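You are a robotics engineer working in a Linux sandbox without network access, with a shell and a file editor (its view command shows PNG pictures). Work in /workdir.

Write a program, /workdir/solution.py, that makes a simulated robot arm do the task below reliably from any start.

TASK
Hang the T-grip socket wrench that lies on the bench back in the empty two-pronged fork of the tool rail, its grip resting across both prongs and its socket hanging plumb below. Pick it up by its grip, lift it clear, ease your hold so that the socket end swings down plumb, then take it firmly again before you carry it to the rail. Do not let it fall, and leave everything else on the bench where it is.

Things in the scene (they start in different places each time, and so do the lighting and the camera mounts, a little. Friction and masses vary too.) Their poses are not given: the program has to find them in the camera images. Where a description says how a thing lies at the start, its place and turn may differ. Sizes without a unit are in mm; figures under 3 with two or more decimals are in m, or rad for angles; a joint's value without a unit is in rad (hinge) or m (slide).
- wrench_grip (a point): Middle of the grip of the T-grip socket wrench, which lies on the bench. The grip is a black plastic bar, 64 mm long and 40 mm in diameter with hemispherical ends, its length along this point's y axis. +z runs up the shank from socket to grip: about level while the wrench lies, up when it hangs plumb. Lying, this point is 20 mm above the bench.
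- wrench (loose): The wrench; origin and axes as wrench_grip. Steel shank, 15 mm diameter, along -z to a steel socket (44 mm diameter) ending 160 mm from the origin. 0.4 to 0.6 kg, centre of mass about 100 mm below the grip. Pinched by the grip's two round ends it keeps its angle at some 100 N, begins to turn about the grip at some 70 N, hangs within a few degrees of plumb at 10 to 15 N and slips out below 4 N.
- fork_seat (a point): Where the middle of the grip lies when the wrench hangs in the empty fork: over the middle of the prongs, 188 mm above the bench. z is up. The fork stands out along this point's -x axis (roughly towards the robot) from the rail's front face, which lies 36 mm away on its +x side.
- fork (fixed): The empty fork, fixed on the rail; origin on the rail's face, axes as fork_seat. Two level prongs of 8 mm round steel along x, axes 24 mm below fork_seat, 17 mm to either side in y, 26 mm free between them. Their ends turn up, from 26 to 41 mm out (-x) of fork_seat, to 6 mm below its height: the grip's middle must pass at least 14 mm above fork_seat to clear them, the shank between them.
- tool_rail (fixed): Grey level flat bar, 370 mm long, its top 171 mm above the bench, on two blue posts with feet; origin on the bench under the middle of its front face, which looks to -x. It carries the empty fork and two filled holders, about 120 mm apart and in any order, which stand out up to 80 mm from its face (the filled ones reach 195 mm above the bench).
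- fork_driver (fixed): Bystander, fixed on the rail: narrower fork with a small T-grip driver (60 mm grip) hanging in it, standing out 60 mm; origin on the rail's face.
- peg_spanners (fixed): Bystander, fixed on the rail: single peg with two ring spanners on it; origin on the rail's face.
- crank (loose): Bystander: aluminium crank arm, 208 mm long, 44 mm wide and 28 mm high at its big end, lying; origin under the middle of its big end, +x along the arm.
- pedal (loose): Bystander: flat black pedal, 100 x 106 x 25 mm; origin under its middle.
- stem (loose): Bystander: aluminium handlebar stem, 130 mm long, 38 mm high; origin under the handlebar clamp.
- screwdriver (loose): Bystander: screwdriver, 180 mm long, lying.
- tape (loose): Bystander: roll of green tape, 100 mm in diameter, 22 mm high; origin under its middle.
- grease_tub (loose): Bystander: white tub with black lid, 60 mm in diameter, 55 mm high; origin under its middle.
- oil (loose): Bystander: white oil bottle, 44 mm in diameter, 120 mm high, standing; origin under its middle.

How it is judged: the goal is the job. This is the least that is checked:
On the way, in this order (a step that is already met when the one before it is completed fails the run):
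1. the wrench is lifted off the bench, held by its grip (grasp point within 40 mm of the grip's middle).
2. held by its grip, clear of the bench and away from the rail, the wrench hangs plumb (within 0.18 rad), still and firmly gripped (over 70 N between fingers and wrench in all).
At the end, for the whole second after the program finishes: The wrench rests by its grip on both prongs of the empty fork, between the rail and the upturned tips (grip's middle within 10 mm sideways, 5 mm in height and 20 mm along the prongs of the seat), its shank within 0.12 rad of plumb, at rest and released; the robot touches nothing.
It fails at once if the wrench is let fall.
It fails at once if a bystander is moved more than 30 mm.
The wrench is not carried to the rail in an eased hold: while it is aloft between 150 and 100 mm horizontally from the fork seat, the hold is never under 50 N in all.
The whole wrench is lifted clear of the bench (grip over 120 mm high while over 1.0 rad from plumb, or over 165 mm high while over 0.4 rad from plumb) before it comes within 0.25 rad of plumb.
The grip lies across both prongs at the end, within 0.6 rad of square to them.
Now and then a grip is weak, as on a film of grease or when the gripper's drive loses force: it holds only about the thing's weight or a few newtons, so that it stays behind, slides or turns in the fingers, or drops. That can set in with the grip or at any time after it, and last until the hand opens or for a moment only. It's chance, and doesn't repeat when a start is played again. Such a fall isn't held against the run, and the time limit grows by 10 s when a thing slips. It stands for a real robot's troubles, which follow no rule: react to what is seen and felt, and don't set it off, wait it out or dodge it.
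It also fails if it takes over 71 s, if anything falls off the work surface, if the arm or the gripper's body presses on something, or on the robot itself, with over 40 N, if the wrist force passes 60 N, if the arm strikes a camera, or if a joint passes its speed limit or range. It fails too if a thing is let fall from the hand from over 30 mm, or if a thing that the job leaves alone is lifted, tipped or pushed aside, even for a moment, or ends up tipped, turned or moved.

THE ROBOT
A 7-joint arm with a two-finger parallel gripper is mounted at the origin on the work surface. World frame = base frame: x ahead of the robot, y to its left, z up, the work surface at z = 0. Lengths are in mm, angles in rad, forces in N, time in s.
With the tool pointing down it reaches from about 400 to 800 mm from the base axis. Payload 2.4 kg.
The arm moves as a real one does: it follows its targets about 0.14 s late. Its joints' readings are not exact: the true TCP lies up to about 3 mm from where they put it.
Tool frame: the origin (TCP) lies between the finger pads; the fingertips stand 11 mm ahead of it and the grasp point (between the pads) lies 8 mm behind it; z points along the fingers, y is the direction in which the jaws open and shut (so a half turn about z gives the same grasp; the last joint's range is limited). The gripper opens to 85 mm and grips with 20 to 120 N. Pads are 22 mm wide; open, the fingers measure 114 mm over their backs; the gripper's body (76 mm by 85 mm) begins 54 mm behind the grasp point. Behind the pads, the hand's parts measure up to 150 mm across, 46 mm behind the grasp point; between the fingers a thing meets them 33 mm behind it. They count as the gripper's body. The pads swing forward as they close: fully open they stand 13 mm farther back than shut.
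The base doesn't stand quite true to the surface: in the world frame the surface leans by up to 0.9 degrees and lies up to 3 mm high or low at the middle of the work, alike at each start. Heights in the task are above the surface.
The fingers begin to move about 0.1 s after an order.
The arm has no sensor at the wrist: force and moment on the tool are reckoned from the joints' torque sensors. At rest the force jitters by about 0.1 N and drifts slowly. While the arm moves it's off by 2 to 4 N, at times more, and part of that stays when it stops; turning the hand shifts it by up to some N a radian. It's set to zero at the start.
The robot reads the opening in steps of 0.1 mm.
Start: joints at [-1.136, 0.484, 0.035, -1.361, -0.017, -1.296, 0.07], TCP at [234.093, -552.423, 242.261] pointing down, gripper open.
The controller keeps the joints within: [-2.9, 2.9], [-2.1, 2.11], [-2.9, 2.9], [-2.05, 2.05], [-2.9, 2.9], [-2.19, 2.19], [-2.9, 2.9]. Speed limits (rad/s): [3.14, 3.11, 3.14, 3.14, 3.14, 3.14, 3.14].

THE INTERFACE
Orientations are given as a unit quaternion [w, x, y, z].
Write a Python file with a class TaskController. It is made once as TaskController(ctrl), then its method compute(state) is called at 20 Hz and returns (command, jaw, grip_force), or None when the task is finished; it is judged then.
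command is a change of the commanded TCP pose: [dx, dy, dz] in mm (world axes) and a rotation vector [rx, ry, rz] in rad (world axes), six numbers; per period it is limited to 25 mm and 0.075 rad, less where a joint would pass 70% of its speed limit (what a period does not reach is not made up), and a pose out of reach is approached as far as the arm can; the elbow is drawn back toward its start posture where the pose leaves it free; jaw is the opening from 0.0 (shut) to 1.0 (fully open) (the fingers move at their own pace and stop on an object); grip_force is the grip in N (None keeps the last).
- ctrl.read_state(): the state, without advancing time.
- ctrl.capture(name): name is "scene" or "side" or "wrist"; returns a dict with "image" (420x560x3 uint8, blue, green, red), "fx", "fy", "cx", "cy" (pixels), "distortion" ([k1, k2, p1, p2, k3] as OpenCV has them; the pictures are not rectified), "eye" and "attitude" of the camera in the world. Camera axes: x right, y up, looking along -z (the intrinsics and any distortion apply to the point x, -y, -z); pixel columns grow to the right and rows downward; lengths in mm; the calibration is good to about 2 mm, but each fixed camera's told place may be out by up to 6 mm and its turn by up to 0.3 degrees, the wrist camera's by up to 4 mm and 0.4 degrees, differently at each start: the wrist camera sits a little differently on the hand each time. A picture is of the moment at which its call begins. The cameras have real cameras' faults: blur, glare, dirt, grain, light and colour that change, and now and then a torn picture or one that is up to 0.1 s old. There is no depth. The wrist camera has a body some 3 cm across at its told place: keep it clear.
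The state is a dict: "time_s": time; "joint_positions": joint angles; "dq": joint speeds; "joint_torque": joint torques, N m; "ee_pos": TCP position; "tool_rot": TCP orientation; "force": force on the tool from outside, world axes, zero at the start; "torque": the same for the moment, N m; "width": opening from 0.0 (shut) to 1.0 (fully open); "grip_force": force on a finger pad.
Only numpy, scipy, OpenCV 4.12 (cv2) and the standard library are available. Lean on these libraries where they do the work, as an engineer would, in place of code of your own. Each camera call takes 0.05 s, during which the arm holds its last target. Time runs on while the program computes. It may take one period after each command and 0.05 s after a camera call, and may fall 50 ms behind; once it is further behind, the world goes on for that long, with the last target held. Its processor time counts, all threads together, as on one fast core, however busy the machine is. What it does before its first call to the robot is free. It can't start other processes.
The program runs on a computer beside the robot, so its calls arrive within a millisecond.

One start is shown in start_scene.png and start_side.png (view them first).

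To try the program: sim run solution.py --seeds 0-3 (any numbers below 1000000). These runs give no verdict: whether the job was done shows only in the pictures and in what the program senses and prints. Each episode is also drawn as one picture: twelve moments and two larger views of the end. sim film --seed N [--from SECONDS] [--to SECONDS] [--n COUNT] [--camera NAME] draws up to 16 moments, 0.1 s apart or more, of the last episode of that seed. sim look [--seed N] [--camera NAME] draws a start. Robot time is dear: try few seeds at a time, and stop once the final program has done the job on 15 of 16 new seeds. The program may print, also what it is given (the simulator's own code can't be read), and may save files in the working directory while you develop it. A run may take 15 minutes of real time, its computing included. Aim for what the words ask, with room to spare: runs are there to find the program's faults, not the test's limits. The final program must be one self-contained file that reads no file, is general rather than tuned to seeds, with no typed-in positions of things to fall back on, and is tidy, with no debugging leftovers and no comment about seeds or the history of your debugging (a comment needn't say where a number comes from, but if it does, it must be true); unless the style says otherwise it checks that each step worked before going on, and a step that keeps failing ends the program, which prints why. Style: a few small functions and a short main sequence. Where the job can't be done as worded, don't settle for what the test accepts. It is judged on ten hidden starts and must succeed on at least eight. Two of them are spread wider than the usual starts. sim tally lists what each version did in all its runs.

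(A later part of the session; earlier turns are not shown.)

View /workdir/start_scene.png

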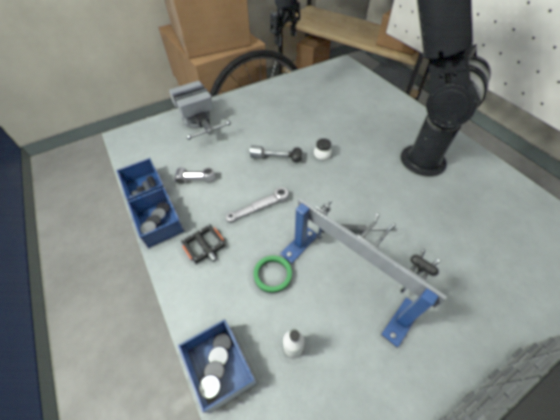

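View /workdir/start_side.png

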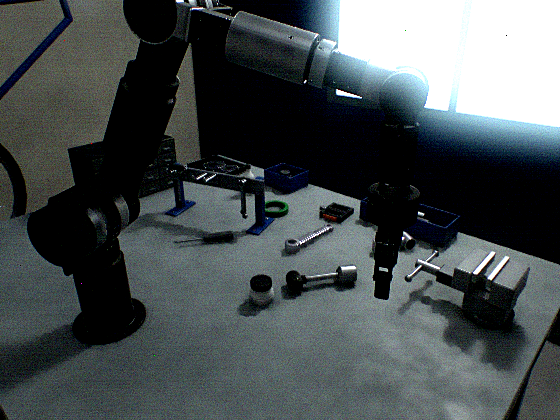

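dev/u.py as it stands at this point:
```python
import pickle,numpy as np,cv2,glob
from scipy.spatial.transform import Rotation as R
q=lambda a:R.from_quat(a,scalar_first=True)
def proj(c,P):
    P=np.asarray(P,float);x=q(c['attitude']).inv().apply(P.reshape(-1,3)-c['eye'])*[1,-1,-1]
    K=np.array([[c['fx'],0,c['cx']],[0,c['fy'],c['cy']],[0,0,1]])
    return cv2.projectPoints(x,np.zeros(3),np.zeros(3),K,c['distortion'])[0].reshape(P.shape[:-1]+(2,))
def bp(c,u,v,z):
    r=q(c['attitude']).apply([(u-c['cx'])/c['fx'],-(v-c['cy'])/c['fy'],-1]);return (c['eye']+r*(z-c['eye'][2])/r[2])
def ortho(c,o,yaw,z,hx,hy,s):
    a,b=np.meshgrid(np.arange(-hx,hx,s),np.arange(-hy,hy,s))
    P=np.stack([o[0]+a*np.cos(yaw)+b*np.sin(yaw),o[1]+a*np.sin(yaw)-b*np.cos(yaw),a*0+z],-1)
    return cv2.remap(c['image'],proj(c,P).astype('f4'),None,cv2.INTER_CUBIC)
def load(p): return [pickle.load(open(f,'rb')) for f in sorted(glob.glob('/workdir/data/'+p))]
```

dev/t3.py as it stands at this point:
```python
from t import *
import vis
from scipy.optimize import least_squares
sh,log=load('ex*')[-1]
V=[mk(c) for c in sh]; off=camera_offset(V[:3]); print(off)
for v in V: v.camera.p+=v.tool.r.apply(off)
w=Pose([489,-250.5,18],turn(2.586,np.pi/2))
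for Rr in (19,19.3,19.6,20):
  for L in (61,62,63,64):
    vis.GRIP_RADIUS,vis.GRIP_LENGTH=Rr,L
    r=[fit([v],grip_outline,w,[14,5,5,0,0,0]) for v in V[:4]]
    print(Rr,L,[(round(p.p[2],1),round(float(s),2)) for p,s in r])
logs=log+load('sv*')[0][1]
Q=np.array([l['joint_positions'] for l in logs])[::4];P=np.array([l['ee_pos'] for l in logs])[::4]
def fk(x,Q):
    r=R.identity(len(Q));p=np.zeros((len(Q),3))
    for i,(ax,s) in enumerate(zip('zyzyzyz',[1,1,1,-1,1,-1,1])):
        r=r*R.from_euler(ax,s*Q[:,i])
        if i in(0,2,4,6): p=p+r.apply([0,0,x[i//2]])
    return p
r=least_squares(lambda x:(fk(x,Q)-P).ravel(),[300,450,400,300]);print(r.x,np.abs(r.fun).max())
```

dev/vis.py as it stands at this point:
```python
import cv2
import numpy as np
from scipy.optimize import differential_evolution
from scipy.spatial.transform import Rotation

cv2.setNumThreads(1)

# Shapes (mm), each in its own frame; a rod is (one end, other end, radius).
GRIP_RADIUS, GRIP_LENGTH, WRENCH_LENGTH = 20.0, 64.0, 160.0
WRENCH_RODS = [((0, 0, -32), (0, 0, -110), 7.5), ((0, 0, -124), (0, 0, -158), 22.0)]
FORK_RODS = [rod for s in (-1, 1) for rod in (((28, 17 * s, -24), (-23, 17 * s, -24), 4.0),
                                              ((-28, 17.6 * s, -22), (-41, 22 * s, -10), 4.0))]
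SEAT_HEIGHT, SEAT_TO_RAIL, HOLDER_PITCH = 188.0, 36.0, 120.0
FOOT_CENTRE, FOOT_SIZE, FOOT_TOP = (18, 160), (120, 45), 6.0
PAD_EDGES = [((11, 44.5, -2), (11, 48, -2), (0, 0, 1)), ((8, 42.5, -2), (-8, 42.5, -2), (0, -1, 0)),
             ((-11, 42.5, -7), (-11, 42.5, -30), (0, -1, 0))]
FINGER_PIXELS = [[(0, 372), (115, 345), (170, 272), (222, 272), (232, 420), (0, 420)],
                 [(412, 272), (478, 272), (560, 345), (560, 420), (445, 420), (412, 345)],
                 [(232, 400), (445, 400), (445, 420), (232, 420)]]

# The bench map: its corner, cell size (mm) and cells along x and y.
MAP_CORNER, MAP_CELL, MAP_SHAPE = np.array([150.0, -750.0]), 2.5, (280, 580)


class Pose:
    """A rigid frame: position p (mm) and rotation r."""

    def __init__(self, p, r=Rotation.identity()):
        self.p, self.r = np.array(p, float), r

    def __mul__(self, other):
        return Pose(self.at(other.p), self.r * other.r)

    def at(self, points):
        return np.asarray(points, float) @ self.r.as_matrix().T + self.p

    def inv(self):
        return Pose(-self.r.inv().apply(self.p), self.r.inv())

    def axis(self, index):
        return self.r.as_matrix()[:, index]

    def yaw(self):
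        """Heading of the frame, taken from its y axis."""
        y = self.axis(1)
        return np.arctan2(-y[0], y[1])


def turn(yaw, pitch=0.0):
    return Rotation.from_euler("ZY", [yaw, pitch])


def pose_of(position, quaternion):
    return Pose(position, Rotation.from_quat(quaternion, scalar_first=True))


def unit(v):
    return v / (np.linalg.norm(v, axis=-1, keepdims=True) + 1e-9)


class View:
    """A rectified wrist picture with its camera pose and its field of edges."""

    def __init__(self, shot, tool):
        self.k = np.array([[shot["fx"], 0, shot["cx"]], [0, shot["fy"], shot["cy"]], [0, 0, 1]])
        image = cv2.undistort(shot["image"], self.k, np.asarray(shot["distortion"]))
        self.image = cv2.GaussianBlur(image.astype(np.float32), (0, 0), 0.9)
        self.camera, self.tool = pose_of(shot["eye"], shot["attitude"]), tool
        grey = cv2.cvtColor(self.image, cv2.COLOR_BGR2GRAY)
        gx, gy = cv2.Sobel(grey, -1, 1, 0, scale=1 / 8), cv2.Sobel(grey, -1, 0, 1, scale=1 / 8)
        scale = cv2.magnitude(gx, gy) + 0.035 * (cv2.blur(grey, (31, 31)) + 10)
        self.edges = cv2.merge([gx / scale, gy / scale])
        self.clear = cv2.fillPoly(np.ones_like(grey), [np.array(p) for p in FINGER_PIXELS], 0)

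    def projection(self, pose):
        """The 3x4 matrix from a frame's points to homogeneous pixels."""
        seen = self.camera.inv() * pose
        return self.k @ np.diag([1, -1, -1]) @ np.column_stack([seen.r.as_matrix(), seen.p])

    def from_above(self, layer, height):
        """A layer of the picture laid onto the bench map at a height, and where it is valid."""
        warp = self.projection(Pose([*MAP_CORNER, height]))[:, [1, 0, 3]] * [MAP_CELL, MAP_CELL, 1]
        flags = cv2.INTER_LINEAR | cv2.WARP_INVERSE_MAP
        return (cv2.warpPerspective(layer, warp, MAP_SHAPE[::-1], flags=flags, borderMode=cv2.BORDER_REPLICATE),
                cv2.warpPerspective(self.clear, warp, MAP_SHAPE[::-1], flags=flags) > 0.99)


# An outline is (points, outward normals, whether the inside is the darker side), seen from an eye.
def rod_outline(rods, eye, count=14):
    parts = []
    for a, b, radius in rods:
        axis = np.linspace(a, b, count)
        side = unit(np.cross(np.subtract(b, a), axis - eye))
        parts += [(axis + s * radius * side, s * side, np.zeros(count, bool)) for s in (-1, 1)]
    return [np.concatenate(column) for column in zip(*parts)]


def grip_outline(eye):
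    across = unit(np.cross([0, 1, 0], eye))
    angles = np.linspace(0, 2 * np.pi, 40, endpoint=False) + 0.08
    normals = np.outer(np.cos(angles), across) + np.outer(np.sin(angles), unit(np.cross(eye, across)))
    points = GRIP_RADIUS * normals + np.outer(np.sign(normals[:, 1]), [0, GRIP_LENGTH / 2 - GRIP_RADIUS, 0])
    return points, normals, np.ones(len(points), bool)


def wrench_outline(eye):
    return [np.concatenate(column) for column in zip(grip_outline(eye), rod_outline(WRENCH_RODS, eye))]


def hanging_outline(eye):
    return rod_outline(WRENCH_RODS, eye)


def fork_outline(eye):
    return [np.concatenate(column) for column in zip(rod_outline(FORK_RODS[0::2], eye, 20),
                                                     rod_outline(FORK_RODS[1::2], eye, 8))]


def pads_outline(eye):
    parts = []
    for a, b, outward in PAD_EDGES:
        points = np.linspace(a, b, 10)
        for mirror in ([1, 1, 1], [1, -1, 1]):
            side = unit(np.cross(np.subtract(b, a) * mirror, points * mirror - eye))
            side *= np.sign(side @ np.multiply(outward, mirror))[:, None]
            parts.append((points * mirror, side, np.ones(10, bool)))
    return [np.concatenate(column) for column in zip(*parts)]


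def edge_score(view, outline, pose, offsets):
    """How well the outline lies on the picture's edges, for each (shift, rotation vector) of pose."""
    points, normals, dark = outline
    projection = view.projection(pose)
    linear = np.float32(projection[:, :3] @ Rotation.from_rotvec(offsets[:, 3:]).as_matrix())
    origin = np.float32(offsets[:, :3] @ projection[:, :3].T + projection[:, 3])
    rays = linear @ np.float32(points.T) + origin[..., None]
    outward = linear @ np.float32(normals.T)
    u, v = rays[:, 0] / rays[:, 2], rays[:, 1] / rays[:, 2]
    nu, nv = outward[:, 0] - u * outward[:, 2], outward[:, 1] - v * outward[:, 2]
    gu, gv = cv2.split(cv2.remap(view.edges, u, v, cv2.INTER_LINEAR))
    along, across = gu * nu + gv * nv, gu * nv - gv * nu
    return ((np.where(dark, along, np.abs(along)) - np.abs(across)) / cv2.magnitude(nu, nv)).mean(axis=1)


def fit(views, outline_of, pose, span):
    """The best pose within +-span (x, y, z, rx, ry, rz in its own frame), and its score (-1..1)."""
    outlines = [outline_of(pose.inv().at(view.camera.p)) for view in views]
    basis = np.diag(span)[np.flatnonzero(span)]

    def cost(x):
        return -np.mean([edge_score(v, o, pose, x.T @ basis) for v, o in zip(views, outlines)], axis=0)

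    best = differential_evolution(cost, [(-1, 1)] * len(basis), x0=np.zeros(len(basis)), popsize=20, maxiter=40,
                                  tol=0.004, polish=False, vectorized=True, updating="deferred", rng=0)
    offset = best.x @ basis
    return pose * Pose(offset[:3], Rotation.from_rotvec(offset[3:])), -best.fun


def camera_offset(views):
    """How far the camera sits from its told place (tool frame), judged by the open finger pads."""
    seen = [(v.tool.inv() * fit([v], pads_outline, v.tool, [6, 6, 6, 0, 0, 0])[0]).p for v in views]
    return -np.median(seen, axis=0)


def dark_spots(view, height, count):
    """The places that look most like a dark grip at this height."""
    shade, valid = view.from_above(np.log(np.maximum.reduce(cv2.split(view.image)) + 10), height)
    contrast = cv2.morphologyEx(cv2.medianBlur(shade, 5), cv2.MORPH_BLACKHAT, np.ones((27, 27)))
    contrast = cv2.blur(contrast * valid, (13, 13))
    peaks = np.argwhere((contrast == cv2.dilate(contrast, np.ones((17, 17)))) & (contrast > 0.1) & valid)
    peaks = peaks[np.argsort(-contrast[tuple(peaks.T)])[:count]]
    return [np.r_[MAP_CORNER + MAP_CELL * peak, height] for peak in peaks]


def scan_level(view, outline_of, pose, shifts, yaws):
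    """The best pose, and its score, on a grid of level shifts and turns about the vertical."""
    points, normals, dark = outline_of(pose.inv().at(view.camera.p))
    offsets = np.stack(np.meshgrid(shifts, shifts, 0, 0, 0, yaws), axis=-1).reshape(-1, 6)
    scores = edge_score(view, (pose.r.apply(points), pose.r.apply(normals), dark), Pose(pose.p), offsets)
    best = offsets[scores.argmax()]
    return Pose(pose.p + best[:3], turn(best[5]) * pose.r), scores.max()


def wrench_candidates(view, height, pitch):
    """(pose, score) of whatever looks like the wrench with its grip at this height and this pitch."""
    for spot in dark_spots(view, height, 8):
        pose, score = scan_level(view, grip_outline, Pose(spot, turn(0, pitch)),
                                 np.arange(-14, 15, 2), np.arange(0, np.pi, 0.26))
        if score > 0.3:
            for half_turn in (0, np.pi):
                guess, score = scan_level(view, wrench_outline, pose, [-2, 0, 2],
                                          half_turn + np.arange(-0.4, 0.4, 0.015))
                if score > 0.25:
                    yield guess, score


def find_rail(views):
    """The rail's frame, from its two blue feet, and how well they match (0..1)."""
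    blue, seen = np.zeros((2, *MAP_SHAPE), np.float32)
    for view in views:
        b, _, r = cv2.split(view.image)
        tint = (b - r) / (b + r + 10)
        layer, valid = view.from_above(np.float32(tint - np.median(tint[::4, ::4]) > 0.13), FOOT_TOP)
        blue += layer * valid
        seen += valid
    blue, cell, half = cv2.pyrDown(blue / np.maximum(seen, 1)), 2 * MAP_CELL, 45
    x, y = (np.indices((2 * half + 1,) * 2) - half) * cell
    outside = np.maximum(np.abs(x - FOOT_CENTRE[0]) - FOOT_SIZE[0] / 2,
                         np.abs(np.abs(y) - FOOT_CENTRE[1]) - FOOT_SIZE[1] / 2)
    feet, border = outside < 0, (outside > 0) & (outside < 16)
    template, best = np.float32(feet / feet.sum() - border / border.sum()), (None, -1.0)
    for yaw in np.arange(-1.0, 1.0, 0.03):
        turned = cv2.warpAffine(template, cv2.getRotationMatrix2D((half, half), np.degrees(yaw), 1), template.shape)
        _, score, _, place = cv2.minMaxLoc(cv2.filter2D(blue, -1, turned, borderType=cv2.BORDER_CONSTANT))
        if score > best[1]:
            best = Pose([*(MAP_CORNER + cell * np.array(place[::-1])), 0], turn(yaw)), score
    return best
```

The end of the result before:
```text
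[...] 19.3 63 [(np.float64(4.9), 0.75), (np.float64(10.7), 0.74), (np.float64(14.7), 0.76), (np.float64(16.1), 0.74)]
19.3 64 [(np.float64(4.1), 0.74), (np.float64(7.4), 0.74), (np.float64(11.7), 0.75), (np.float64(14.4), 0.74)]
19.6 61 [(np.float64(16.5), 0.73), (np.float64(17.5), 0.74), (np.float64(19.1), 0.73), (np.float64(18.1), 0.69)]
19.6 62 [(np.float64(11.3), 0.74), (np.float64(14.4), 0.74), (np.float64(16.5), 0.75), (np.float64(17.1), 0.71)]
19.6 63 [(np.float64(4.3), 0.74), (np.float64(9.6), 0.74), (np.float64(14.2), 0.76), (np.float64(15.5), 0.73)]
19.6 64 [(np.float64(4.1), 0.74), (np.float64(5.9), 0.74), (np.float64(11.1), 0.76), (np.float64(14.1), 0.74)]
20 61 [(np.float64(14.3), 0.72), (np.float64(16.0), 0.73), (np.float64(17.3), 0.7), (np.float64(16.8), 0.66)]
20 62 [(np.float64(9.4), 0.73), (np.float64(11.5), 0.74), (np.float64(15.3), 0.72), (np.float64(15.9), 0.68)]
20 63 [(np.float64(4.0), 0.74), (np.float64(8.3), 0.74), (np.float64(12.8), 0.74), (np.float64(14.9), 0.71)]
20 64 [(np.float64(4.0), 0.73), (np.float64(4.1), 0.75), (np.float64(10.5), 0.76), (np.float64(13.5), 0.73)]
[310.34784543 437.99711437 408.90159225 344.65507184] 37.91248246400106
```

```bash
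cd /workdir/dev; cat > t3.py <<'E'
from u import *
import itertools
from scipy.optimize import least_squares
logs=load('ex*')[-1][1]+load('sv*')[0][1]
Q=np.array([l['joint_positions'] for l in logs])[::6];P=np.array([l['ee_pos'] for l in logs])[::6];T=q(np.array([l['tool_rot'] for l in logs])[::6])
def fk(x,Q,S):
    r=R.identity(len(Q));p=np.zeros((len(Q),3))
    for i,(ax,s) in enumerate(zip('zyzyzyz',S)):
        r=r*R.from_euler(ax,s*Q[:,i])
        if i in(0,2,4,6): p=p+r.apply([0,0,x[i//2]])
    return p,r
o=[]
for S in itertools.product([1,-1],repeat=5):
    S=(1,1)+S
    r=least_squares(lambda x:(fk(x,Q,S)[0]-P).ravel(),[300,450,400,300]);d=(fk(r.x,Q,S)[1].inv()*T);o.append((np.abs(r.fun).max(),(d*d[0].inv()).magnitude().max(),S,r.x.round(1)))
for a in sorted(o,key=lambda a:a[0])[:4]:print(a)
E
python3 t3.py
```

```text
(np.float64(37.82724071137453), np.float64(0.6780525370463657), (1, 1, 1, -1, 1, -1, -1), array([311.3, 438.7, 408.5, 346.4]))
(np.float64(37.82724073923329), np.float64(9.429369389425348e-16), (1, 1, 1, -1, 1, -1, 1), array([311.3, 438.7, 408.5, 346.4]))
(np.float64(56.114351609193704), np.float64(1.1097968061733954), (1, 1, 1, -1, -1, 1, 1), array([158. , 251. , 490.5,  16.6]))
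(np.float64(56.11435299973442), np.float64(1.1045563104917442), (1, 1, 1, -1, -1, 1, -1), array([158. , 251. , 490.5,  16.6]))
```

```bash
cd /workdir/dev; sed -i '/^o=\[\]/,$d' t3.py; sed -i 's/if i in(0,2,4,6): p=p+r.apply(\[0,0,x\[i\/\/2\]\])/if i in(0,2,4,6): p=p+r.apply(x[i\/\/2*3:i\/\/2*3+3])/' t3.py; cat >> t3.py <<'E'
S=(1, 1, 1, -1, 1, -1, 1)
r=least_squares(lambda x:(fk(x,Q,S)[0]-P).ravel(),[0,0,300,0,0,450,0,0,400,0,0,300]);print(r.x.round(1),np.abs(r.fun).max())
for q2 in np.arange(-.3,1,.1):
    q4=-2.05; print(fk(r.x,np.array([[0,q2,0,q4,0,-(np.pi-q2+q4),0]]),S)[0].round())
E
python3 t3.py
```

```text
[ -0.   76.4 267.6   0.  -64.4 439.9   0.  -46.3 406.6  -0.   -0.  303.3] 3.410605131648481e-13
[[270. -34. 312.]]
[[303. -34. 283.]]
[[334. -34. 251.]]
[[361. -34. 217.]]
[[384. -34. 179.]]
[[404. -34. 140.]]
[[419. -34.  99.]]
[[431. -34.  56.]]
[[438. -34.  13.]]
[[440. -34. -31.]]
[[439. -34. -75.]]
[[ 432.  -34. -119.]]
[[ 422.  -34. -161.]]
```

```bash
cd /workdir; cat > solution.py <<'E'
"""Hang the T-grip socket wrench in the empty fork of the tool rail.

Everything is found with the wrist camera, by fitting outlines of the known shapes to the edges in its
pictures. The steps are generators that yield one arm command per control period. Lengths are in mm.
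"""
import cv2
import numpy as np
from scipy.optimize import differential_evolution
from scipy.spatial.transform import Rotation

cv2.setNumThreads(1)

# Shapes, each in its own frame. A rod is (one end, other end, radius).
GRIP_RADIUS, GRIP_LENGTH = 19.0, 61.4  # as it shows in the pictures
LYING_HEIGHT, WRENCH_LENGTH, SOCKET_RADIUS = 20.0, 160.0, 21.5
WRENCH_RODS = [((0, 0, -32), (0, 0, -110), 7.2), ((0, 0, -124), (0, 0, -158), SOCKET_RADIUS)]
SOCKET_RIMS = [(-122, (0.55, 0.83)), (-WRENCH_LENGTH, (0, -1))]  # z, and (radial, axial) normal of the end face
PRONG_RODS = [((28, 17 * s, -24), (-23, 17 * s, -24), 4.0) for s in (-1, 1)]
PRONG_TIP_RODS = [((-28, 17.6 * s, -22), (-41, 22 * s, -10), 4.0) for s in (-1, 1)]
SEAT_HEIGHT, SEAT_TO_RAIL, HOLDER_PITCH = 188.0, 36.0, 120.0
FOOT_CENTRE, FOOT_SIZE, FOOT_TOP = (18, 160), (120, 45), 6.0
RAIL_BOXES = [((0, -185, 0), (30, 185, 171)), ((-80, -160, 30), (0, 160, 195))]  # the rail; what hangs on it

# The hand: edges of an open pad (ends, outward direction), where the fingers cover the picture,
# and balls (x, y, z, radius) round its fingers, linkage, body, flange and camera.
PAD_EDGES = [((11, 44.5, -2.6), (11, 48, -2.6), (0, 0, 1)), ((8, 42.5, -2), (-8, 42.5, -2), (0, -1, 0)),
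             ((-11, 42.5, -7), (-11, 42.5, -30), (0, -1, 0))]
FINGER_PIXELS = [[(0, 372), (115, 345), (170, 272), (222, 272), (232, 420), (0, 420)],
                 [(412, 272), (478, 272), (560, 345), (560, 420), (445, 420), (412, 345)],
                 [(232, 400), (445, 400), (445, 420), (232, 420)]]
HAND_BALLS = np.array([(0, 45, -10, 15), (0, -45, -10, 15), (0, 55, -60, 22), (0, -55, -60, 22), (0, 0, -100, 45),
                       (0, 0, -160, 48), (0, 0, -220, 48), (50, -8, -140, 22), (86, -14, -132, 24)])
SHOULDER, WRIST_IN_TOOL, WRIST_REACH, MAX_HAND_TURN = (0, 0, 268), (0, 0, -303), (450, 830), 2.6
STROKE, SQUEEZE, PINCH_STIFFNESS = 85.0, 120.0, 26.0  # mm, N, N per mm of opening
GRASP_DEPTH, APPROACH_OPENING = 8.0, 77.0
FIRM, EASED = 60.0, 12.0  # N on a pad

PERIOD, ATTEMPTS = 0.05, 4
SWING_HEIGHT, CARRY_HEIGHT, STANDOFF = 225.0, 260.0, 84.0
MAP_CORNER, MAP_CELL, MAP_SHAPE = np.array([150.0, -750.0]), 2.5, (280, 580)
# Places (x, y, heading) from which the camera sweeps the workspace: a first pass, and a second to fill gaps.
SWEEP = [(480, -300, -0.3), (500, -20, 0.0), (470, 230, 0.2)]
SECOND_SWEEP = [(560, 300, 0.2), (380, 130, 0.2), (600, -130, 0.0), (380, -160, -0.2), (380, -420, -0.6)]
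SWEEP_HEIGHT, CAMERA_TILT = 410.0, 0.33
UP, FLIP = np.array([0.0, 0.0, 1.0]), Rotation.from_euler("x", np.pi)


class Setback(Exception):
    """A step did not work."""


# ---------------------------------------------------------------- geometry

class Pose:
    """A rigid frame: position p and rotation r."""

    def __init__(self, p, r=Rotation.identity()):
        self.p, self.r = np.array(p, float), r

    def __mul__(self, other):
        return Pose(self.at(other.p), self.r * other.r)

    def at(self, points):
        return np.asarray(points, float) @ self.r.as_matrix().T + self.p

    def inv(self):
        return Pose(-self.r.inv().apply(self.p), self.r.inv())

    def moved(self, shift):
        return Pose(self.p + shift, self.r)

    def axis(self, index):
        return self.r.as_matrix()[:, index]

    def yaw(self):
        """Heading of the frame, taken from its y axis."""
        y = self.axis(1)
        return np.arctan2(-y[0], y[1])


def pose_of(position, quaternion):
    return Pose(position, Rotation.from_quat(quaternion, scalar_first=True))


def turn(yaw, pitch=0.0):
    return Rotation.from_euler("ZY", [yaw, pitch])


def hand(position, yaw, tilt=0.0):
    """The tool pointing down with its camera towards yaw; a tilt swings the fingers that way."""
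    return Pose(position, turn(yaw, -tilt) * FLIP)


def unit(v):
    return v / (np.linalg.norm(v, axis=-1, keepdims=True) + 1e-9)


def wrap(angle):
    return (angle + np.pi) % (2 * np.pi) - np.pi


def bearing(point):
    return np.arctan2(point[1], point[0])


def off_plumb(wrench):
    return np.arccos(np.clip(wrench.axis(2)[2], -1, 1))


# ---------------------------------------------------------------- outlines
# An outline is (points, outward normals, whether the inside is the darker side), as seen from an eye.

def join(parts):
    return [np.concatenate(column) for column in zip(*parts)]


def rod_outline(rods, eye, count):
    parts = []
    for a, b, radius in rods:
        axis = np.linspace(a, b, count)
        side = unit(np.cross(np.subtract(b, a), axis - eye))
        parts += [(axis + s * radius * side, s * side, np.zeros(count, bool)) for s in (-1, 1)]
    return join(parts)


def ring(x, y, count):
    angles = (np.arange(count) + 0.5) * 2 * np.pi / count
    return np.outer(np.cos(angles), x) + np.outer(np.sin(angles), y)


def grip_outline(eye):
    across = unit(np.cross([0, 1, 0], eye))
    normals = ring(across, unit(np.cross(eye, across)), 40)
    points = GRIP_RADIUS * normals + np.outer(np.sign(normals[:, 1]), [0, GRIP_LENGTH / 2 - GRIP_RADIUS, 0])
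    return points, normals, np.ones(len(points), bool)


def wrench_outline(eye):
    parts, radial = [grip_outline(eye), rod_outline(WRENCH_RODS, eye, 12)], ring([1, 0, 0], [0, 1, 0], 28)
    for z, (outward, upward) in SOCKET_RIMS:
        points = SOCKET_RADIUS * radial + z * UP
        sight = eye - points
        shows = np.sum(radial * sight, 1) * np.sum((outward * radial + upward * UP) * sight, 1) < 0
        parts.append((points[shows], unit(np.cross(np.cross(UP, radial), sight))[shows], np.zeros(shows.sum(), bool)))
    return join(parts)


def fork_outline(eye):
    return join([rod_outline(PRONG_RODS, eye, 20), rod_outline(PRONG_TIP_RODS, eye, 8)])


def pads_outline(eye):
    parts = []
    for mirror in ([1, 1, 1], [1, -1, 1]):
        for a, b, outward in np.multiply(PAD_EDGES, mirror):
            points = np.linspace(a, b, 10)
            side = unit(np.cross(b - a, points - eye))
            parts.append((points, side * np.sign(side @ outward)[:, None], np.ones(10, bool)))
    return join(parts)


# ---------------------------------------------------------------- vision

class View:
    """A rectified wrist picture with its camera pose and its field of edges."""

    def __init__(self, shot, tool):
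        self.k = np.array([[shot["fx"], 0, shot["cx"]], [0, shot["fy"], shot["cy"]], [0, 0, 1]])
        image = cv2.undistort(shot["image"], self.k, np.asarray(shot["distortion"]))
        self.image = cv2.GaussianBlur(image.astype(np.float32), (0, 0), 0.9)
        self.camera, self.tool = pose_of(shot["eye"], shot["attitude"]), tool
        grey = cv2.cvtColor(self.image, cv2.COLOR_BGR2GRAY)
        gx, gy = cv2.Sobel(grey, -1, 1, 0, scale=1 / 8), cv2.Sobel(grey, -1, 0, 1, scale=1 / 8)
        scale = cv2.magnitude(gx, gy) + 0.035 * (cv2.blur(grey, (31, 31)) + 10)
        self.edges = cv2.merge([gx / scale, gy / scale])
        self.clear = cv2.fillPoly(np.ones_like(grey), [np.array(p) for p in FINGER_PIXELS], 0)

    def projection(self, pose):
        """The 3x4 matrix from a frame's points to homogeneous pixels."""
        seen = self.camera.inv() * pose
        return self.k @ np.diag([1, -1, -1]) @ np.column_stack([seen.r.as_matrix(), seen.p])

    def from_above(self, layer, height):
        """A layer of the picture laid onto the bench map at a height, and where it is valid."""
        warp = self.projection(Pose([*MAP_CORNER, height]))[:, [1, 0, 3]] * [MAP_CELL, MAP_CELL, 1]
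        flags = cv2.INTER_LINEAR | cv2.WARP_INVERSE_MAP
        return (cv2.warpPerspective(layer, warp, MAP_SHAPE[::-1], flags=flags, borderMode=cv2.BORDER_REPLICATE),
                cv2.warpPerspective(self.clear, warp, MAP_SHAPE[::-1], flags=flags) > 0.99)


def mosaic(views, layer_of, height, unseen):
    """The mean over the views of a layer on the bench map."""
    layers, valid = map(np.array, zip(*(view.from_above(np.float32(layer_of(view)), height) for view in views)))
    return np.float32(np.where(valid.any(0), (layers * valid).sum(0) / np.maximum(valid.sum(0), 1), unseen))


def edge_score(view, outline, pose, offsets):
    """How well (-1..1) the outline lies on the picture's edges, for each (shift, rotation vector) of pose."""
    points, normals, dark = outline
    projection = view.projection(pose)
    linear = np.float32(projection[:, :3] @ Rotation.from_rotvec(offsets[:, 3:]).as_matrix())
    origin = np.float32(offsets[:, :3] @ projection[:, :3].T + projection[:, 3])
    rays, outward = linear @ np.float32(points.T) + origin[..., None], linear @ np.float32(normals.T)
    u, v = rays[:, 0] / rays[:, 2], rays[:, 1] / rays[:, 2]
    nu, nv = outward[:, 0] - u * outward[:, 2], outward[:, 1] - v * outward[:, 2]
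    gu, gv = cv2.split(cv2.remap(view.edges, u, v, cv2.INTER_LINEAR))
    along, across = gu * nu + gv * nv, gu * nv - gv * nu
    return ((np.where(dark, along, np.abs(along)) - np.abs(across)) / cv2.magnitude(nu, nv)).mean(axis=1)


def fit(views, outline_of, pose, span):
    """The best pose within +-span (x, y, z, rx, ry, rz in its own frame), and its score."""
    outlines = [outline_of(pose.inv().at(view.camera.p)) for view in views]
    basis = np.diag(span)[np.flatnonzero(span)]

    def cost(x):
        return -np.mean([edge_score(v, o, pose, x.T @ basis) for v, o in zip(views, outlines)], axis=0)

    best = differential_evolution(cost, [(-1, 1)] * len(basis), x0=np.zeros(len(basis)), popsize=20, maxiter=40,
                                  tol=0.004, polish=False, vectorized=True, updating="deferred", rng=0)
    offset = best.x @ basis
    return pose * Pose(offset[:3], Rotation.from_rotvec(offset[3:])), -best.fun


def scan_level(view, outline_of, pose, shifts, yaws):
    """The best pose, and its score, on a grid of level shifts and turns about the vertical."""
    points, normals, dark = outline_of(pose.inv().at(view.camera.p))
    offsets = np.stack(np.meshgrid(shifts, shifts, 0, 0, 0, yaws), axis=-1).reshape(-1, 6)
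    scores = edge_score(view, (pose.r.apply(points), pose.r.apply(normals), dark), Pose(pose.p), offsets)
    best = offsets[scores.argmax()]
    return Pose(pose.p + best[:3], turn(best[5]) * pose.r), scores.max()


def best_of(fits):
    return max(fits, key=lambda found: found[1])


def mount_error(views):
    """How far the camera sits from its told place (tool frame), judged by the open finger pads."""
    pads = [view.tool.inv() * fit([view], pads_outline, view.tool, [6, 6, 6, 0, 0, 0])[0] for view in views]
    return -np.median([seen.p for seen in pads], axis=0)


def dark_spots(view, height):
    """The places that look most like a dark grip at this height."""
    shade, valid = view.from_above(np.log(np.maximum.reduce(cv2.split(view.image)) + 10), height)
    contrast = cv2.morphologyEx(cv2.medianBlur(shade, 5), cv2.MORPH_BLACKHAT, np.ones((27, 27)))
    contrast = cv2.blur(contrast * valid, (13, 13))
    peaks = np.argwhere((contrast == cv2.dilate(contrast, np.ones((17, 17)))) & (contrast > 0.1) & valid)
    peaks = peaks[np.argsort(-contrast[tuple(peaks.T)])[:8]]
    return [np.r_[MAP_CORNER + MAP_CELL * peak, height] for peak in peaks]


def wrench_candidates(view, may_stand):
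    """(pose, score) of whatever looks like the wrench, lying or standing on its socket."""
    for height, pitch in [(LYING_HEIGHT, np.pi / 2)] + may_stand * [(WRENCH_LENGTH, 0.0)]:
        for spot in dark_spots(view, height):
            pose, score = scan_level(view, grip_outline, Pose(spot, turn(0, pitch)),
                                     np.arange(-14, 15, 2), np.arange(0, np.pi, 0.26))
            if score > 0.3:
                yaws = np.add.outer([0, np.pi], np.arange(-0.4, 0.4, 0.015)).ravel()
                pose, _ = scan_level(view, wrench_outline, pose, [-2, 0, 2], yaws)
                yield fit([view], wrench_outline, pose, [4, 4, 4, 0.04, 0, 0])


def blueness(view):
    b, _, r = cv2.split(view.image)
    tint = (b - r) / (b + r + 10)
    return tint - np.median(tint[::4, ::4]) > 0.13


def rail_by_feet(views):
    """The rail's frame, roughly, from its two blue feet."""
    blue, cell, half = cv2.pyrDown(mosaic(views, blueness, FOOT_TOP, 0)), 2 * MAP_CELL, 45
    x, y = (np.indices((2 * half + 1,) * 2) - half) * cell
    outside = np.maximum(np.abs(x - FOOT_CENTRE[0]) - FOOT_SIZE[0] / 2,
                         np.abs(np.abs(y) - FOOT_CENTRE[1]) - FOOT_SIZE[1] / 2)
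    feet, border = outside < 0, (outside > 0) & (outside < 16)
    template, matches = np.float32(feet / feet.sum() - border / border.sum()), []
    for yaw in np.arange(-1.0, 1.0, 0.04):
        turned = cv2.warpAffine(template, cv2.getRotationMatrix2D((half, half), np.degrees(yaw), 1), template.shape)
        _, score, _, place = cv2.minMaxLoc(cv2.filter2D(blue, -1, turned, borderType=cv2.BORDER_CONSTANT))
        matches.append((Pose([*(MAP_CORNER + cell * np.array(place[::-1])), 0], turn(yaw)), score))
    return best_of(matches)[0]


def free_place(views, rail, near):
    """A bare patch of bench, well within reach and off the rail's right end, to let the wrench swing over."""
    busy = mosaic(views, lambda view: cv2.blur(cv2.magnitude(*cv2.split(view.edges)), (5, 5)), 10, 0) > 0.45
    room = MAP_CELL * cv2.distanceTransform(np.uint8(~busy), cv2.DIST_L2, 3).ravel()
    cells = MAP_CORNER + MAP_CELL * np.indices(MAP_SHAPE).reshape(2, -1).T
    fits = (np.abs(np.hypot(*cells.T) - 560) < 70) & ((cells - rail.p[:2]) @ rail.axis(1)[:2] < -370)
    fits &= np.abs(bearing(cells.T)) < 1.0
    merit = np.minimum(room, 130) - 0.15 * np.hypot(*(cells - near[:2]).T)
    return cells[np.where(fits, merit, -np.inf).argmax()]


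def held_wrench(view):
    """The pose in the tool frame of the wrench hanging from the hand."""
    guess = view.tool * Pose([0, 0, -GRASP_DEPTH], FLIP)
    grip, _ = fit([view], grip_outline, guess, [10, 0, 14, 0.15, 0, 0.15])
    wrench, _ = fit([view], wrench_outline, Pose(grip.p, guess.r), [0, 0, 0, 0.2, 0.35, 0])
    wrench, score = fit([view], wrench_outline, wrench, [2, 1, 2, 0.03, 0.04, 0.15])
    if score < 0.2:
        raise Setback("the wrench is not seen hanging from the hand")
    return view.tool.inv() * wrench


# ---------------------------------------------------------------- the arm

class Arm:
    """Smooth and guarded moves, the gripper and the wrist camera; it watches the hold while it moves."""

    def __init__(self, ctrl):
        self.ctrl, self.state = ctrl, ctrl.read_state()
        self.target, self.opening, self.mount = self.pose(), STROKE, np.zeros(3)
        self.least_grip = None  # pad force below which the hold has failed; None with an empty hand
        self.way_back = []  # poses from where the wrench can be put down to where the hand is

    def pose(self):
        return pose_of(self.state["ee_pos"], self.state["tool_rot"])

    def width(self):
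        return self.state["width"] * STROKE

    def pinching(self):
        return 50 < self.width() < 68

    def command(self, pose):
        """One control period."""
        step = np.r_[pose.p - self.target.p, (pose.r * self.target.r.inv()).as_rotvec()]
        self.target = pose
        yield step, self.opening / STROKE, SQUEEZE
        if self.least_grip is not None and not self.pinching():
            raise Setback("the wrench slipped out of the hand")
        if self.least_grip is not None and self.state["grip_force"] < self.least_grip:
            raise Setback("the hold went weak")

    def wait(self, seconds):
        for _ in range(round(seconds / PERIOD)):
            yield from self.command(self.target)

    def move(self, *poses, speed=450.0, guard=np.inf):
        """Pass through the poses at up to speed. Stops, returning True, if the force changes by guard."""
        knots = np.array([np.r_[p.p, (p.r * FLIP).as_euler("ZYX")] for p in (self.target, *poses)])
        legs = np.diff(knots, axis=0)
        times = np.maximum(np.linalg.norm(legs[:, :3], axis=1) / speed, np.linalg.norm(legs[:, 3:], axis=1) / 1.35)
        times, force = np.r_[0, np.cumsum(times + 1e-6)], self.state["force"]
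        for s in np.linspace(0, 1, int(max(1.5 * times[-1], 0.4) / PERIOD) + 2)[1:]:
            knot = [np.interp(s * s * (3 - 2 * s) * times[-1], times, column) for column in knots.T]
            yield from self.command(Pose(knot[:3], Rotation.from_euler("ZYX", knot[3:]) * FLIP))
            if np.linalg.norm(self.state["force"] - force) > guard:
                yield from self.command(self.pose())
                return True
        return False

    def go(self, *poses, speed=450.0, guard=25.0, within=2.0):
        """Move through free space, come to rest and make up what the arm fell short by."""
        if (yield from self.move(*poses, speed=speed, guard=guard)):
            raise Setback("the hand met something on its way")
        for _ in range(3):
            yield from self.wait(0.3)
            error = self.pose().inv() * poses[-1]
            miss = max(np.linalg.norm(error.p), 100 * error.r.magnitude())
            if miss < within:
                return
            self.target = self.pose()
            yield from self.move(poses[-1], speed=speed, guard=guard)
        if miss > within + 4:
            raise Setback("a pose is out of the arm's reach")

    def set_opening(self, opening, seconds):
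        self.opening = opening
        yield from self.wait(seconds)

    def squeeze(self):
        """Shut the fingers firmly on the grip."""
        yield from self.set_opening(0.0, 0.6)
        if not self.pinching() or self.state["grip_force"] < FIRM:
            raise Setback("no firm hold on the grip")
        self.least_grip = FIRM

    def ease(self, force):
        """Back the fingers off until the pads press with this force: a lower force setting alone does not."""
        self.least_grip, self.opening = 0.0, self.width()
        for _ in range(round(5 / PERIOD)):
            excess = self.state["grip_force"] - force
            if excess < 1:
                return
            self.opening += min(0.09 * excess / PINCH_STIFFNESS, 0.15)
            yield from self.wait(PERIOD)
        raise Setback("the hold did not ease")

    def let_go(self):
        self.least_grip, self.way_back = None, []
        yield from self.set_opening(APPROACH_OPENING, 0.4)

    def look(self):
        view = View(self.ctrl.capture("wrist"), self.pose())
        view.camera.p += view.tool.r.apply(self.mount)
        return view

    def look_from(self, *poses, **options):
        yield from self.go(*poses, **options)
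        return self.look()


def rail_clearance(rail, centres, radii):
    points = rail.inv().at(centres)
    return min(np.min(np.linalg.norm(points - np.clip(points, low, high), axis=1) - radii) for low, high in RAIL_BOXES)


def backed_off(grasp, rise):
    """The grasp drawn back along the fingers until it is this much higher."""
    return grasp.moved(grasp.axis(2) * rise / grasp.axis(2)[2])


def choose_grasp(wrench, rail):
    """A pinch on the grip's ends that is within reach and keeps hand, camera and lifted wrench off the rail."""
    options = []
    for yaw in wrap(wrench.yaw() + np.array([0, np.pi])):
        for tilt in np.arange(-4, 5) * 0.15:
            grasp = hand(wrench.p, yaw, tilt) * Pose([0, 0, GRASP_DEPTH])
            stops = [backed_off(grasp, rise) for rise in (0, 50, 100, 150, 200)]
            shank = wrench.at(np.outer([0, -70, -140], UP))
            room = min(min(rail_clearance(rail, stop.at(HAND_BALLS[:, :3]), HAND_BALLS[:, 3]) for stop in stops),
                       min(rail_clearance(rail, shank + stop.p - grasp.p, 15) for stop in stops[1:]))
            reach = np.linalg.norm(grasp.at(WRIST_IN_TOOL) - SHOULDER)
            hand_turn = abs(yaw - bearing(wrench.p))
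            merit = (min(room, 25) - 25 * abs(tilt) - 4 * hand_turn - 2 * abs(reach - np.clip(reach, *WRIST_REACH)))
            if hand_turn < MAX_HAND_TURN and abs(yaw) < 3.0 and room > 0:
                options.append((grasp, merit))
    if not options:
        raise Setback("the wrench lies where the hand cannot get at its grip")
    return best_of(options)[0]


# ---------------------------------------------------------------- the steps

def sweep(arm, places):
    arm.opening, views = STROKE, []
    for x, y, yaw in places:
        views.append((yield from arm.look_from(hand([x, y, SWEEP_HEIGHT], yaw, CAMERA_TILT), within=10)))
    return views


def survey(arm):
    """Picture the workspace and calibrate the camera's mount."""
    views = yield from sweep(arm, SWEEP)
    arm.mount = mount_error(views)
    for view in views:
        view.camera.p += view.tool.r.apply(arm.mount)
    return views


def above_seat(seat, shift):
    return hand(seat.at(shift), seat.yaw())


def find_fork(arm, views):
    """The rail's frame and the empty fork's seat, the seat measured from two close views."""
    for more in ([], SECOND_SWEEP[:2], SWEEP[:0:-1]):
        views = views + (yield from sweep(arm, more))
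        rail = rail_by_feet(views)
        holders = [rail * Pose([-SEAT_TO_RAIL, slot * HOLDER_PITCH, SEAT_HEIGHT]) for slot in (-1, 0, 1)]
        seat, score = best_of(fit([view], fork_outline, holder, [12, 16, 0, 0, 0, 0.07])
                              for holder in holders for view in views[-2:])
        if score < 0.25:
            continue
        close = []
        for side in (35, -35):
            close.append((yield from arm.look_from(above_seat(seat, [-45, side, 55]))))
        seat, score = fit(close, fork_outline, seat, [8, 8, 10, 0, 0, 0.06])
        if score > 0.25:
            return Pose(rail.p, seat.r), seat
    raise Setback("the empty fork was not found")


def find_wrench(arm, views, rail, may_stand):
    """The wrench's pose, confirmed from above it, where the hand is left."""
    for more in [[], SWEEP[::-1], SECOND_SWEEP]:
        views = (yield from sweep(arm, more)) or views
        found = sorted((c for view in views for c in wrench_candidates(view, may_stand)), key=lambda c: -c[1])
        for guess in [pose for pose, score in found[:2] if score > 0.3]:
            view = yield from arm.look_from(backed_off(choose_grasp(guess, rail), 240))
            wrench, score = fit([view], wrench_outline, guess, [10, 10, 10, 0.1, 0, 0])
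            if score > 0.25:
                return wrench
    raise Setback("the wrench was not found")


def take_grip(arm, wrench, rail):
    """Measure the wrench from close by and pinch its grip by the round ends."""
    arm.opening = APPROACH_OPENING
    view = yield from arm.look_from(backed_off(choose_grasp(wrench, rail), 70), speed=300)
    wrench, score = fit([view], wrench_outline, wrench, [12, 6, 8, 0.05, 0, 0.1])
    if score < 0.2:
        raise Setback("the wrench is not where it was seen")
    grasp = Pose(wrench.p, turn(wrap(2 * (wrench.yaw() - arm.target.yaw())) / 2) * arm.target.r)
    grasp = grasp * Pose([0, 0, GRASP_DEPTH])
    yield from arm.go(backed_off(grasp, 35), grasp, speed=80, guard=12)
    arm.way_back = [grasp]
    yield from arm.squeeze()


def lift_clear(arm, lying):
    """Raise the wrench, check that the hand carries all of it and holds it deep enough, and raise it on."""
    grasp = arm.target
    arm.way_back.append(backed_off(grasp, 115 if lying else 50))
    yield from arm.go(grasp.moved(25 * UP), arm.way_back[-1], speed=200, guard=40, within=5)
    if lying and abs(arm.state["torque"] @ grasp.axis(1)) < 0.2:
        raise Setback("the wrench turned in the fingers, its socket stayed on the bench")
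    view = arm.look()
    grip, _ = fit([view], grip_outline, view.tool * Pose([0, 0, -GRASP_DEPTH], FLIP), [10, 0, 14, 0.15, 0, 0.15])
    check_depth(view.tool.inv() * grip)
    yield from arm.move(backed_off(grasp, max(SWING_HEIGHT - grasp.p[2], 50)), speed=250)


def check_depth(held):
    if held.p[2] > 1 or abs(held.p[0]) > 8:
        raise Setback("the grip has slid to the edge of the pads")


def swing_plumb(arm, place):
    """Over a bare patch of bench, ease the hold until the wrench hangs plumb, then take it firmly again."""
    yaw = np.clip(arm.target.yaw() + bearing(place) - bearing(arm.target.p), -3.0, 3.0)
    here, over_place = arm.target, hand([*place, SWING_HEIGHT], yaw)
    arm.way_back = [hand([*place, WRENCH_LENGTH - 25], yaw), over_place]
    yield from arm.go(here, over_place, speed=250, within=5)
    for force in (EASED, EASED - 2, EASED - 3):
        yield from arm.ease(force)
        yield from arm.wait(0.8)
        yield from arm.squeeze()
        yield from arm.wait(0.4)
        held = held_wrench(arm.look())
        check_depth(held)
        if off_plumb(arm.pose() * held) < 0.12:
            return
    raise Setback("the wrench does not swing plumb")


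def carry_to_fork(arm, rail, seat):
    """Round the rail's end and along its front, to just before the fork."""
    front = above_seat(seat, [-STANDOFF, 0, CARRY_HEIGHT - SEAT_HEIGHT])
    corner = hand(rail.at([-SEAT_TO_RAIL - STANDOFF, -270, CARRY_HEIGHT]), seat.yaw())
    arm.way_back.append(corner)
    yield from arm.go(corner, front, speed=300)
    arm.way_back.append(front)


def seat_wrench(arm, seat):
    """Pass the shank between the prongs, lower the grip until they bear it, and let go."""
    held = held_wrench(arm.look())
    check_depth(held)
    if off_plumb(arm.pose() * held) > 0.25:
        raise Setback("the wrench turned in the fingers on the way")

    def grip_at(x, z):
        return seat * Pose([x, 0, z]) * held.inv()

    yield from arm.go(grip_at(-STANDOFF + 10, 50), speed=150, within=1)
    arm.least_grip = 0.0  # from here on the fork is the nearest place to put it down
    arm.way_back.append(grip_at(0, 45))
    yield from arm.go(grip_at(0, 40), grip_at(0, 14), speed=80, guard=12, within=1)
    touched = yield from arm.move(grip_at(0, -8), speed=12, guard=6)
    if not touched or (seat.inv() * arm.pose() * held).p[2] > 4:
        raise Setback("the grip did not come to rest on the prongs")
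    yield from arm.ease(EASED)
    yield from arm.let_go()
    yield from arm.move(arm.target.moved(60 * UP), speed=150)


def hangs_in_fork(arm, seat):
    arm.opening = STROKE
    view = yield from arm.look_from(above_seat(seat, [-60, 0, 80]), speed=200)
    grip, score = fit([view], grip_outline, seat, [20, 10, 6, 0, 0, 0.3])
    return score > 0.35 and np.all(np.abs((seat.inv() * grip).p) < [18, 8, 5])


def start_over(arm):
    """Put the wrench down if it is still in the hand, rise, and picture the bench below."""
    arm.least_grip = None
    if arm.way_back and arm.pinching():
        bottom, *way = arm.way_back
        if way:
            yield from arm.move(*way[::-1], speed=200, guard=25)
            yield from arm.wait(0.3)
        if arm.pinching():
            yield from arm.move(bottom, speed=40, guard=10)
    yield from arm.let_go()
    yield from arm.move(backed_off(arm.target, 100), speed=200)
    x, y, _ = arm.target.p
    yield from arm.move(Pose([x, y, 300], arm.target.r))
    return (yield from sweep(arm, [(x, y, bearing((x, y)))]))


def job(arm):
    bench = views = yield from survey(arm)
    rail, seat = yield from find_fork(arm, bench)
    for attempt in range(ATTEMPTS):
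        try:
            wrench = yield from find_wrench(arm, views, rail, may_stand=attempt > 0)
            yield from take_grip(arm, wrench, rail)
            yield from lift_clear(arm, lying=off_plumb(wrench) > 0.5)
            yield from swing_plumb(arm, free_place(bench, rail, wrench.p))
            yield from carry_to_fork(arm, rail, seat)
            yield from seat_wrench(arm, seat)
            if not (yield from hangs_in_fork(arm, seat)):
                raise Setback("the wrench is not seen in the fork")
            yield from arm.wait(2.0)
            print("the wrench hangs in the fork")
            return
        except Setback as setback:
            print(f"attempt {attempt + 1}, {arm.state['time_s']:.1f} s: {setback}")
            views = yield from start_over(arm)
    raise Setback(f"{ATTEMPTS} attempts failed")


class TaskController:
    def __init__(self, ctrl):
        self.arm = Arm(ctrl)
        self.commands = job(self.arm)

    def compute(self, state):
        self.arm.state = state
        try:
            return next(self.commands, None)
        except Setback as setback:
            print(f"giving up: {setback}")
            return None
E
cat > dev/wrap.py <<'E'

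# ---- dev instrumentation
import pickle as _pk, time as _tm, sys as _sys, traceback as _tb
_L=dict(shots=[],fits=[],log=[],txt=[])
_fit=fit
def fit(views,of,pose,span):
    p,s=_fit(views,of,pose,span); fn=_sys._getframe(1).f_code.co_name
    _L['fits'].append((fn,[v.idx for v in views],of.__name__,p.p,p.r.as_quat(),s,[v.camera.p for v in views],pose.p,pose.r.as_quat()))
    if fn in('find_fork','find_wrench','take_grip','hangs_in_fork'): print(' ',fn,p.p.round(1),'yaw %.3f score %.2f'%(p.yaw(),s),'d',(p.p-pose.p).round(1))
    if fn in('lift_clear',): print(' ',fn,(views[0].tool.inv()*p).p.round(1),round(s,2),'moment %.2f'%(_A.state['torque']@views[0].tool.axis(1)))
    return p,s
_hw=held_wrench
def held_wrench(v):
    h=_hw(v); print('  held',h.p.round(1),(h.r*FLIP).as_rotvec().round(3),'plumb %.3f score %.2f'%(off_plumb(v.tool*h),_L['fits'][-1][5])); return h
_look=Arm.look
def _lk(s):
    c=s.ctrl.capture('wrist'); c['st']=s.state; _L['shots'].append(c)
    v=View(c,s.pose()); v.camera.p+=v.tool.r.apply(s.mount); v.idx=len(_L['shots'])-1; return v
Arm.look=_lk
_ph=['']
def _w(n):
    f=globals()[n]
    def g(*a,**k):
        _ph[0]=n; _L['txt'].append((n,_A.state['time_s'])); return (yield from f(*a,**k))
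    globals()[n]=g
for _n in 'survey find_fork find_wrench take_grip lift_clear swing_plumb carry_to_fork seat_wrench hangs_in_fork start_over'.split(): _w(_n)
_TC=TaskController
class TaskController(_TC):
    def __init__(s,c):
        global _A; _TC.__init__(s,c); _A=s.arm
    def compute(s,st):
        try: r=_TC.compute(s,st)
        except Exception: print(_tb.format_exc()); r=None
        if r is not None and 'inject' in globals(): r=inject(s.arm,st,r)
        _L['log'].append(dict(st,ph=_ph[0],p=s.arm.target.p,op=s.arm.opening))
        if r is None:
            for n in('side','scene'): _L[n]=s.arm.ctrl.capture(n)
            name='run_%d'%(_tm.time()*1e3%1e9)
            print(name,'mount',s.arm.mount.round(1),' '.join('%s %.1f'%(a[:7],b) for a,b in _L['txt']))
            _pk.dump(_L,open('/workdir/data/%s.pkl'%name,'wb'))
        return r
E
cat > dev/run.sh <<'E'
cd /workdir; cat solution.py dev/wrap.py $2 > dev/try.py; sim run dev/try.py --seeds $1
E
bash dev/run.sh 3
```

```text
seed 3: stopped at 71.00 s: out of time (71.0 s, 0.71 s of it while the program computed)
  peaks (forces smoothed over 0.04 s; joint_speed as a share of its limit): {'wrist_N': 24.1, 'joint_speed': 0.54}
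  printed:
      find_fork [511.3 295.9 188.3] yaw 0.108 score 0.61 d [-1.5  0.3  0.3]
      find_wrench [ 489.8 -251.7   19.3] yaw 2.584 score 0.47 d [ 0.3 -1.9  3.2]
      take_grip [ 490.5 -251.8   18.6] yaw 2.596 score 0.43 d [ 0.8 -0.1 -0.7]
      lift_clear [ 2.7  0.  -7.5] 0.56 moment -0.69
      held [-6.7 -0.6 -3.2] [ 0.063 -0.01  -0.061] plumb 0.064 score 0.49
      held [-4.2 -1.  -6.9] [ 0.056 -0.017 -0.029] plumb 0.057 score 0.54
    attempt 1, 31.2 s: the grip did not come to rest on the prongs
      find_wrench [ 399.5 -426.6  159.1] yaw -0.902 score 0.28 d [-0.5 -0.9 -4.9]
      take_grip [ 401.5 -428.2  160.4] yaw -0.828 score 0.33 d [ 2.  -1.6  1.3]
      lift_clear [ 0.2  0.  -4.6] 0.49 moment -0.13
      held [-0.5 -0.2 -3.1] [ 0.008 -0.019  0.016] plumb 0.023 score 0.47
      held [ 1.4 -0.5 -6.3] [ 0.001 -0.029  0.05 ] plumb 0.031 score 0.52
seed 3 drawn, picture: /workdir/pics/film_9_3.png
1 run
```

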